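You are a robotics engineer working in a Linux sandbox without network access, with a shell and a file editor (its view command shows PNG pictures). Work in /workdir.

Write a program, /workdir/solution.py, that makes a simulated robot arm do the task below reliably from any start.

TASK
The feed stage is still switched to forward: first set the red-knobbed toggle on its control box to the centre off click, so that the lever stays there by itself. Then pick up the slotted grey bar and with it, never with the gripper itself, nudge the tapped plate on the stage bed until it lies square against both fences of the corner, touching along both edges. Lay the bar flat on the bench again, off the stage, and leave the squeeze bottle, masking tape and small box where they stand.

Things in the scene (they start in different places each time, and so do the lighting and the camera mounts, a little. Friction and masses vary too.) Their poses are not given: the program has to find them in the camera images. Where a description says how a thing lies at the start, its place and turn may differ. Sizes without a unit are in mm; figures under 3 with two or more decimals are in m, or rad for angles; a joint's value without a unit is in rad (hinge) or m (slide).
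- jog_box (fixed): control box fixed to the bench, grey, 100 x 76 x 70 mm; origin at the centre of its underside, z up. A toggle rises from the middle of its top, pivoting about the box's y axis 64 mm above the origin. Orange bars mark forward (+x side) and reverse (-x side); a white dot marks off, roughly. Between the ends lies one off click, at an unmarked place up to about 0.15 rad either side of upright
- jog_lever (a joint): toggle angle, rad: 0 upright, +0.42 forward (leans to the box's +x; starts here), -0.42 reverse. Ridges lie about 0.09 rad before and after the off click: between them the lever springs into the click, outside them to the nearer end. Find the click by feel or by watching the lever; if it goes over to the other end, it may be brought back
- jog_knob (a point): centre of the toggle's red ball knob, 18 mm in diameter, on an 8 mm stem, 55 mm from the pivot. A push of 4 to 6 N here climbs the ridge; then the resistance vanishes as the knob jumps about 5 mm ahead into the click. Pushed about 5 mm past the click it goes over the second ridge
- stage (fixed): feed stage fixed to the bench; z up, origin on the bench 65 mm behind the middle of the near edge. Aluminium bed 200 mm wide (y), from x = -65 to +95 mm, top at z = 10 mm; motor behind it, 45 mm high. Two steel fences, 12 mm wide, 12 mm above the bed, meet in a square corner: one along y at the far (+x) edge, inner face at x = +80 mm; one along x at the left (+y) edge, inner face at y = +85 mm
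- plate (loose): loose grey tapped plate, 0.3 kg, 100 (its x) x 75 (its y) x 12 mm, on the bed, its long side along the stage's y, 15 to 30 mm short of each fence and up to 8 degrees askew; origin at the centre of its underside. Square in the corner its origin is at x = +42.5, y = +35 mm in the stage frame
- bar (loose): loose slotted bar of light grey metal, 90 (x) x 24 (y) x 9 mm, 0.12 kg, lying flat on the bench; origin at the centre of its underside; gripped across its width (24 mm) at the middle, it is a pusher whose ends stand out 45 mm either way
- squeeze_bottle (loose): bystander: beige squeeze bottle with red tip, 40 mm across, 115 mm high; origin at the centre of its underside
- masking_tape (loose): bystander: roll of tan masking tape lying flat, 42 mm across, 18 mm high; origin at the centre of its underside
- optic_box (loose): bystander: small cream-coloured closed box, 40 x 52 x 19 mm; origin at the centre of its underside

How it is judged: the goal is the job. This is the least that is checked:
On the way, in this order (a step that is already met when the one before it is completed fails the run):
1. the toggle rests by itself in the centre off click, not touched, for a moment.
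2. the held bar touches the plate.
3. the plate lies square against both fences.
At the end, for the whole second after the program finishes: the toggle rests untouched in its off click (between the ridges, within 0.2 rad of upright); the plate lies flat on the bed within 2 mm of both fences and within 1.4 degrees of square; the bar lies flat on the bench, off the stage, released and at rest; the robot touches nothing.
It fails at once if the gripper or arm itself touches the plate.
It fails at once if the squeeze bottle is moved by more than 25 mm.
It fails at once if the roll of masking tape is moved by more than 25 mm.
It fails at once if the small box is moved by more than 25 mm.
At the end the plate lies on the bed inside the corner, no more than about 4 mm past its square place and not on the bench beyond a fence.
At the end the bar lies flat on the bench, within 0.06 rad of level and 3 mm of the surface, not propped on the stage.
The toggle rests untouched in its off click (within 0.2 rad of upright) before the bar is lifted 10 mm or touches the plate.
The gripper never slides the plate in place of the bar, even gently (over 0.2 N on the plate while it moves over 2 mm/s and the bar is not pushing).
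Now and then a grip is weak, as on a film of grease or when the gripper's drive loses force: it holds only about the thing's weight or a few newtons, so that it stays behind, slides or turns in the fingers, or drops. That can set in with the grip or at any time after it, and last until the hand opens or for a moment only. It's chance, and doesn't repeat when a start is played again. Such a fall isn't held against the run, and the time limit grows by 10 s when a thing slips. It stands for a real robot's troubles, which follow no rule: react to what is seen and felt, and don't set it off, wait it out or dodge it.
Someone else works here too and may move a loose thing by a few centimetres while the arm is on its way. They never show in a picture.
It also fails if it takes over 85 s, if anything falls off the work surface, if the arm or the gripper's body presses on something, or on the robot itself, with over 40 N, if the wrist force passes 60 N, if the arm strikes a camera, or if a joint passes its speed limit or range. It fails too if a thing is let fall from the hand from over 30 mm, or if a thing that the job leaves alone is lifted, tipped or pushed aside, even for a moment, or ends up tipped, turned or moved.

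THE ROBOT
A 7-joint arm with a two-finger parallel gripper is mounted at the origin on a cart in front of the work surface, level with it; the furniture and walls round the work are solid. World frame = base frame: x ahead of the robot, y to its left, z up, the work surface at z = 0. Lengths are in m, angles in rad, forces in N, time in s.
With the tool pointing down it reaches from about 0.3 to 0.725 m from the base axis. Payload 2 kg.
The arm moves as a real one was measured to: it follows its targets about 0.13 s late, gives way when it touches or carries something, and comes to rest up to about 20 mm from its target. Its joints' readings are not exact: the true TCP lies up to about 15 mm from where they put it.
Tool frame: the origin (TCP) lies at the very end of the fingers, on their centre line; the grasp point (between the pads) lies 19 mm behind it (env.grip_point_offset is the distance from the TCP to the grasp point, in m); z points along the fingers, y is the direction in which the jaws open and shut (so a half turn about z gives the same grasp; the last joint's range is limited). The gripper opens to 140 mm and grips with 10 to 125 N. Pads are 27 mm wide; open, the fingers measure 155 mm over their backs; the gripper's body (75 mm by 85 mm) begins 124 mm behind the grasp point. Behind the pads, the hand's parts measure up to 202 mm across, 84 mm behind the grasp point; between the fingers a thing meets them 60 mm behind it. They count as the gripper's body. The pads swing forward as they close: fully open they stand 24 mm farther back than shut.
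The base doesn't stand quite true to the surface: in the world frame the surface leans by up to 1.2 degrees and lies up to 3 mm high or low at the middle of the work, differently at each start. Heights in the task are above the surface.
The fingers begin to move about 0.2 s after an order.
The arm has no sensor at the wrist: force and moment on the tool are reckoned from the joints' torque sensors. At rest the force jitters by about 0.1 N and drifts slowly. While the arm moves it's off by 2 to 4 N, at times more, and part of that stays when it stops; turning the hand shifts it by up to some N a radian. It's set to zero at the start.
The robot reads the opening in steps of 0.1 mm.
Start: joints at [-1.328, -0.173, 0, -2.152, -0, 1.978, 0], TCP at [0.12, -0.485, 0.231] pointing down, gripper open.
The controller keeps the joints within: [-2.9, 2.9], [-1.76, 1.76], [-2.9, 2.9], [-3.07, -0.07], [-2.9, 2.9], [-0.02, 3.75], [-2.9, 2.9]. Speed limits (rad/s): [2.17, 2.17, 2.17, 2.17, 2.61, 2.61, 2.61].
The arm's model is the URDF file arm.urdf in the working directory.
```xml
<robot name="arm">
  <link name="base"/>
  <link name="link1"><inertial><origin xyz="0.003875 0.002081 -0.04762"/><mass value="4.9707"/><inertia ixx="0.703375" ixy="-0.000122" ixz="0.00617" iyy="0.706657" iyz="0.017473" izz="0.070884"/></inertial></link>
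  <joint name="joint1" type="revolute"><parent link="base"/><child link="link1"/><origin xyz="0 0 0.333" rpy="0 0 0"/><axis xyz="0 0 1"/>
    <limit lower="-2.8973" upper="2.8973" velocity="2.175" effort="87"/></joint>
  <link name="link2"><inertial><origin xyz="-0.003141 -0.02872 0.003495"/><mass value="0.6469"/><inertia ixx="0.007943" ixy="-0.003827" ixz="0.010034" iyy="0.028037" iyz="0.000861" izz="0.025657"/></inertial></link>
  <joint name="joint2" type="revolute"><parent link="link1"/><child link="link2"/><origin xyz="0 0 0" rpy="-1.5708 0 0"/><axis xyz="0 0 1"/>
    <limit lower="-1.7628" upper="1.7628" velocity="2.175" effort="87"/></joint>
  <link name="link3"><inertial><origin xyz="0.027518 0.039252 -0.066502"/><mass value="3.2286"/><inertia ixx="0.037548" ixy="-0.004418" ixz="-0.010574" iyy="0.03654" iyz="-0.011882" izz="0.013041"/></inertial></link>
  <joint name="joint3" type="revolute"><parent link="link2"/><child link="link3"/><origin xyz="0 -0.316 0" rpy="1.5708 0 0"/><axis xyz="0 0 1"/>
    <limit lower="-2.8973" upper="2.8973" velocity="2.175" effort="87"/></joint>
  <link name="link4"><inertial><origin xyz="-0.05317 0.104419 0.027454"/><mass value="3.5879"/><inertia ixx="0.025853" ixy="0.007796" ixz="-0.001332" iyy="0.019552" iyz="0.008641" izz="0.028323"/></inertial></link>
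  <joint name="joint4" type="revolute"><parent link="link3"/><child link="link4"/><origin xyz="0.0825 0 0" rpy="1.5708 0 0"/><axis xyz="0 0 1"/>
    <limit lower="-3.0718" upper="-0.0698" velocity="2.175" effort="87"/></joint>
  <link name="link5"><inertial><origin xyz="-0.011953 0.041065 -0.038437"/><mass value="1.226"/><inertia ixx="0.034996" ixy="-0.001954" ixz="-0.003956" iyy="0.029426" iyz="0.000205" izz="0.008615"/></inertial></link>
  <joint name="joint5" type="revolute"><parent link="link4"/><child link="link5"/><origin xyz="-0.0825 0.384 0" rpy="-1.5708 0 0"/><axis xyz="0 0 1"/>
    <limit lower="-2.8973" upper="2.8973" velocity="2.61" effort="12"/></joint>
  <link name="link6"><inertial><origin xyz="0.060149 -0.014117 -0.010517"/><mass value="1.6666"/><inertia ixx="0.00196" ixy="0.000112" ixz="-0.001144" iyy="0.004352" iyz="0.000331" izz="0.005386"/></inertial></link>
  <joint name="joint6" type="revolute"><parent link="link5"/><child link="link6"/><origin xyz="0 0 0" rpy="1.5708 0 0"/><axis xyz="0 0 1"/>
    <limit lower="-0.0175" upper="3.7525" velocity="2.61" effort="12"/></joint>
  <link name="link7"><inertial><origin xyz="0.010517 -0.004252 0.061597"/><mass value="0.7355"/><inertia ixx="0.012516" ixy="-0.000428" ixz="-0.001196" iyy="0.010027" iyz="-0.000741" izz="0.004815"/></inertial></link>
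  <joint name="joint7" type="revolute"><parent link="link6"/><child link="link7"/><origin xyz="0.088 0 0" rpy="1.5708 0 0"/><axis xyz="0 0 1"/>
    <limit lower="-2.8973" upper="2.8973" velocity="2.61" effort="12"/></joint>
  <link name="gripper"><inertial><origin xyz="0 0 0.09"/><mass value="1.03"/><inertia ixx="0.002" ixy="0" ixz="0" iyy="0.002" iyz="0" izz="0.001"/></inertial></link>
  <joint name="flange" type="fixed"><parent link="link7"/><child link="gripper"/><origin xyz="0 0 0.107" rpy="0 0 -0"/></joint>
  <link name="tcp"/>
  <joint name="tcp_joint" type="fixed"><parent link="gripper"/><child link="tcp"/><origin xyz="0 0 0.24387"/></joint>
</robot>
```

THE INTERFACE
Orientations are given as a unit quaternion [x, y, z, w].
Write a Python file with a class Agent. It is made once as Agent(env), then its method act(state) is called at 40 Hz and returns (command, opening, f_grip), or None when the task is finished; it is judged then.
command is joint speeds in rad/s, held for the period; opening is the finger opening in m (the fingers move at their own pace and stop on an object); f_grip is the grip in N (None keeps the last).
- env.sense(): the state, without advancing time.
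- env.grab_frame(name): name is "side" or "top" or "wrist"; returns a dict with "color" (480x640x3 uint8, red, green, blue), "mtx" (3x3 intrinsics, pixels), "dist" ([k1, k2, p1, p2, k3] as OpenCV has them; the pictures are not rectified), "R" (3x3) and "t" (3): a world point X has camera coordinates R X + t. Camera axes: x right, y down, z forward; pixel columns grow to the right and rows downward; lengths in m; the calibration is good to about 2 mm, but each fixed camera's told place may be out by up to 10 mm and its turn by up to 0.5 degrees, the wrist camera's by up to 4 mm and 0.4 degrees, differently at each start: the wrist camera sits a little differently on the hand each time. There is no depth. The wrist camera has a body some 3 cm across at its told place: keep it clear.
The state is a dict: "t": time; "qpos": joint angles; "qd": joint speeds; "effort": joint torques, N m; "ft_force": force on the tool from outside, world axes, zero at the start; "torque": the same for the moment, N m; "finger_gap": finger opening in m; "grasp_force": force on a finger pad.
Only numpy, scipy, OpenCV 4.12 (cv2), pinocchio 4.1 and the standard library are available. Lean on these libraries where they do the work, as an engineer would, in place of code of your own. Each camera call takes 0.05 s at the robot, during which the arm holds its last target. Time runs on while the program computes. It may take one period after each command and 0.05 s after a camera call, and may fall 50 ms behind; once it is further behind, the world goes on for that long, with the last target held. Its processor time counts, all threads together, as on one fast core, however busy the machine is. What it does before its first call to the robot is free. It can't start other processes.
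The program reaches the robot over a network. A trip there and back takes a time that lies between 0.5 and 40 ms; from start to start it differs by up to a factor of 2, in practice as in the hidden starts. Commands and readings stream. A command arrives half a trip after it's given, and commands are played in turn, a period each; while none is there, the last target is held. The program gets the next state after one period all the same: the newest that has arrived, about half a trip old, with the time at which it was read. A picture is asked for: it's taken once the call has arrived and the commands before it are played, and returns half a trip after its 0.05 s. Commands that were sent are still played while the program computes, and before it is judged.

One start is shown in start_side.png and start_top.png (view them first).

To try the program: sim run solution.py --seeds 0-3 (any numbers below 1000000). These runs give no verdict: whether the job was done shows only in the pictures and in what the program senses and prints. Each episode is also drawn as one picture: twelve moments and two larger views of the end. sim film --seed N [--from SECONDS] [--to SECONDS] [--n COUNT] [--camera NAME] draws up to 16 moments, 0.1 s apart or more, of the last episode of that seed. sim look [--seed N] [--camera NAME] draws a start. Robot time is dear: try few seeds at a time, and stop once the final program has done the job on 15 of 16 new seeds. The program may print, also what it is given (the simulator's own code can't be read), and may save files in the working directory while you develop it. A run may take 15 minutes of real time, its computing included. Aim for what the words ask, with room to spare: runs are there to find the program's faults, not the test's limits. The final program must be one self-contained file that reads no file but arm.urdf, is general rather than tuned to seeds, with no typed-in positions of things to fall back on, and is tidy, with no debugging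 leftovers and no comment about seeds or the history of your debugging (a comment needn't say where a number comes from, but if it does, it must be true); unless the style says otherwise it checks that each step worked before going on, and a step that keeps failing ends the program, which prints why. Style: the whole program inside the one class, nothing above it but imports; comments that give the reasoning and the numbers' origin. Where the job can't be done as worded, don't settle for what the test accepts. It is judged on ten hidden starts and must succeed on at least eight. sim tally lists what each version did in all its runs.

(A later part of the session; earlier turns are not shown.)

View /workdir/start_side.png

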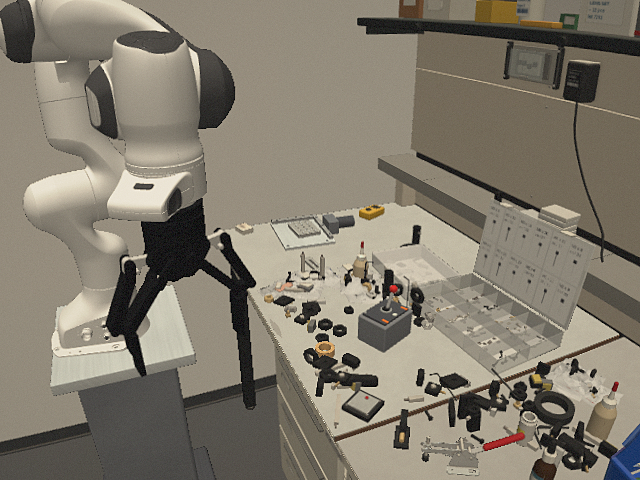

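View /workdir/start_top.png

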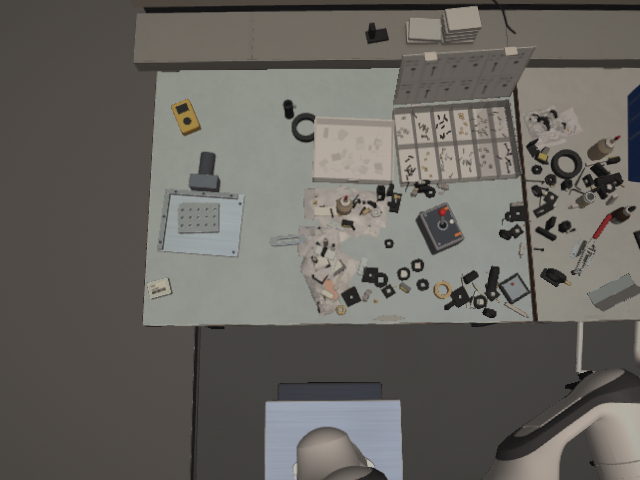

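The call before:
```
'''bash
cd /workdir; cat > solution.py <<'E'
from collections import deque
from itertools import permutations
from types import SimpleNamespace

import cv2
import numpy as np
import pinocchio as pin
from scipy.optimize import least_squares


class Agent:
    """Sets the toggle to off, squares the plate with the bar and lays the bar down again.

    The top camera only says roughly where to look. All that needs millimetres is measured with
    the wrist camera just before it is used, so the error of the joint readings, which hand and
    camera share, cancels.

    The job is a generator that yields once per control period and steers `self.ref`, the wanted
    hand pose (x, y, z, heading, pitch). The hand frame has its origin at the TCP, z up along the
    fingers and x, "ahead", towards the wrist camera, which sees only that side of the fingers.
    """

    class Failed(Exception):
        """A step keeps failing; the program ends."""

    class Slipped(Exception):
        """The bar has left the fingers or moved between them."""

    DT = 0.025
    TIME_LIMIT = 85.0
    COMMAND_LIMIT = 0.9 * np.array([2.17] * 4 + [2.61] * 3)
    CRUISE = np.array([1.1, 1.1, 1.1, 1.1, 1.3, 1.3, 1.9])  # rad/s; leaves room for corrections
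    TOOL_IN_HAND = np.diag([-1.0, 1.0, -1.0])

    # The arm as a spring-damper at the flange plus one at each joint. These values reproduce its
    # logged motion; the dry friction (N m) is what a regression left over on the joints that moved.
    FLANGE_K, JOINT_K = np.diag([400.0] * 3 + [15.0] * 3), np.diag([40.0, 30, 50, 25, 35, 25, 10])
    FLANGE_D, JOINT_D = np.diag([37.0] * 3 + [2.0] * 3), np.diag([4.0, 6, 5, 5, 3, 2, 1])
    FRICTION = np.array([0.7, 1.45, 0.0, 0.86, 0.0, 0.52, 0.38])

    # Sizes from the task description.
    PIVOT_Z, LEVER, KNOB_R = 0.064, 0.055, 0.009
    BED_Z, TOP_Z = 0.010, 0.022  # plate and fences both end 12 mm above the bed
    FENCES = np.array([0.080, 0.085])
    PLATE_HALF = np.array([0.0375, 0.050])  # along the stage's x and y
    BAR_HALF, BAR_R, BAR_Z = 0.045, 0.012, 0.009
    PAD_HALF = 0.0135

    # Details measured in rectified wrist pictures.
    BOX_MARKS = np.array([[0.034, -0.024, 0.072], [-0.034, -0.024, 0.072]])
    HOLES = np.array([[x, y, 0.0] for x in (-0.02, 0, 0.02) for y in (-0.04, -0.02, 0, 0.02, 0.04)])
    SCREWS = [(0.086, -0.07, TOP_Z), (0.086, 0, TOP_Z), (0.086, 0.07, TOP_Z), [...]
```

View /workdir/pics/m.png

```text
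5 0.205 [ 0.5914  0.2161  0.0061  0.0024 -0.0182  0.1304] [ 0.0212  0.0078 -0.0666] [0.94 0.83]
    0.95 (array([0.4385, 0.0642, 0.0027]), np.float64(2.1050523164907142)) [(0.79, 47, [0.438, 0.064]), (0.79, 15, [0.438, 0.064]), (0.69, 4, [0.443, 0.417]), (0.68, -3, [0.664, 0.201])]
6 0.103 [ 0.5924  0.2148  0.0075  0.0191 -0.0383  0.1309] [ 0.0211  0.0082 -0.0671] [0.99 0.96]
    0.222 (array([0.5472, 0.1692, 0.0148]), np.float64(-1.4437807571041759)) [(0.56, 34, [0.547, 0.169]), (0.6, 29, [0.549, 0.151]), (0.6, 11, [0.549, 0.149]), (0.56, 10, [0.545, 0.169])]
7 0.105 [ 0.5921  0.2156  0.0076  0.0185 -0.0373  0.1319] [ 0.0209  0.0081 -0.065 ] [0.57 0.91]
    0.233 (array([ 0.4374,  0.0622, -0.0013]), np.float64(2.1030427555538314)) [(0.84, 48, [0.437, 0.062]), (0.84, 19, [0.437, 0.062]), (0.62, 6, [0.568, 0.021]), (0.66, -2, [0.545, 0.156])]
8 0.106 [ 0.5937  0.2126  0.0076 -0.0007 -0.0361  0.1315] [ 0.0217  0.0084 -0.0666] [0.49 0.55]
    0.261 (array([0.44  , 0.0611, 0.0014]), np.float64(2.115444241030512)) [(0.75, 38, [0.44, 0.061]), (0.55, 15, [0.547, 0.151]), (0.56, 13, [0.427, -0.023]), (0.55, 13, [0.547, 0.149])]
9 0.107 [ 0.5913  0.2143  0.0055 -0.0052 -0.028   0.1296] [ 0.0218  0.0083 -0.0661] [0.67 0.95]
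    0.211 (array([0.4376, 0.0627, 0.0014]), np.float64(2.119465475699568)) [(0.7, 42, [0.438, 0.063]), (0.7, 12, [0.437, 0.063]), (0.76, -33, [0.369, -0.021]), (0.75, -33, [0.526, -0.029])]
10 0.1 [ 0.5913  0.2143  0.0055 -0.0052 -0.028   0.1296] [ 0.0218  0.0083 -0.0661] [0.13 0.41]
    0.156 None [(0.81, -33, [0.374, -0.048]), (0.79, -33, [0.524, -0.04]), (0.79, -33, [0.435, -0.047]), (0.76, -33, [0.442, -0.045])]
11 0.085 [ 0.5901  0.2135  0.0066  0.0052 -0.0352  0.127 ] [ 0.0212  0.0087 -0.0661] [0.55 0.95]
    0.176 (array([ 0.4341,  0.0609, -0.0002]), np.float64(2.1024647169261446)) [(0.84, 46, [0.434, 0.061]), (0.84, 17, [0.434, 0.061]), (0.65, 0, [0.459, 0.041]), (0.72, -8, [0.44, 0.067])]
```

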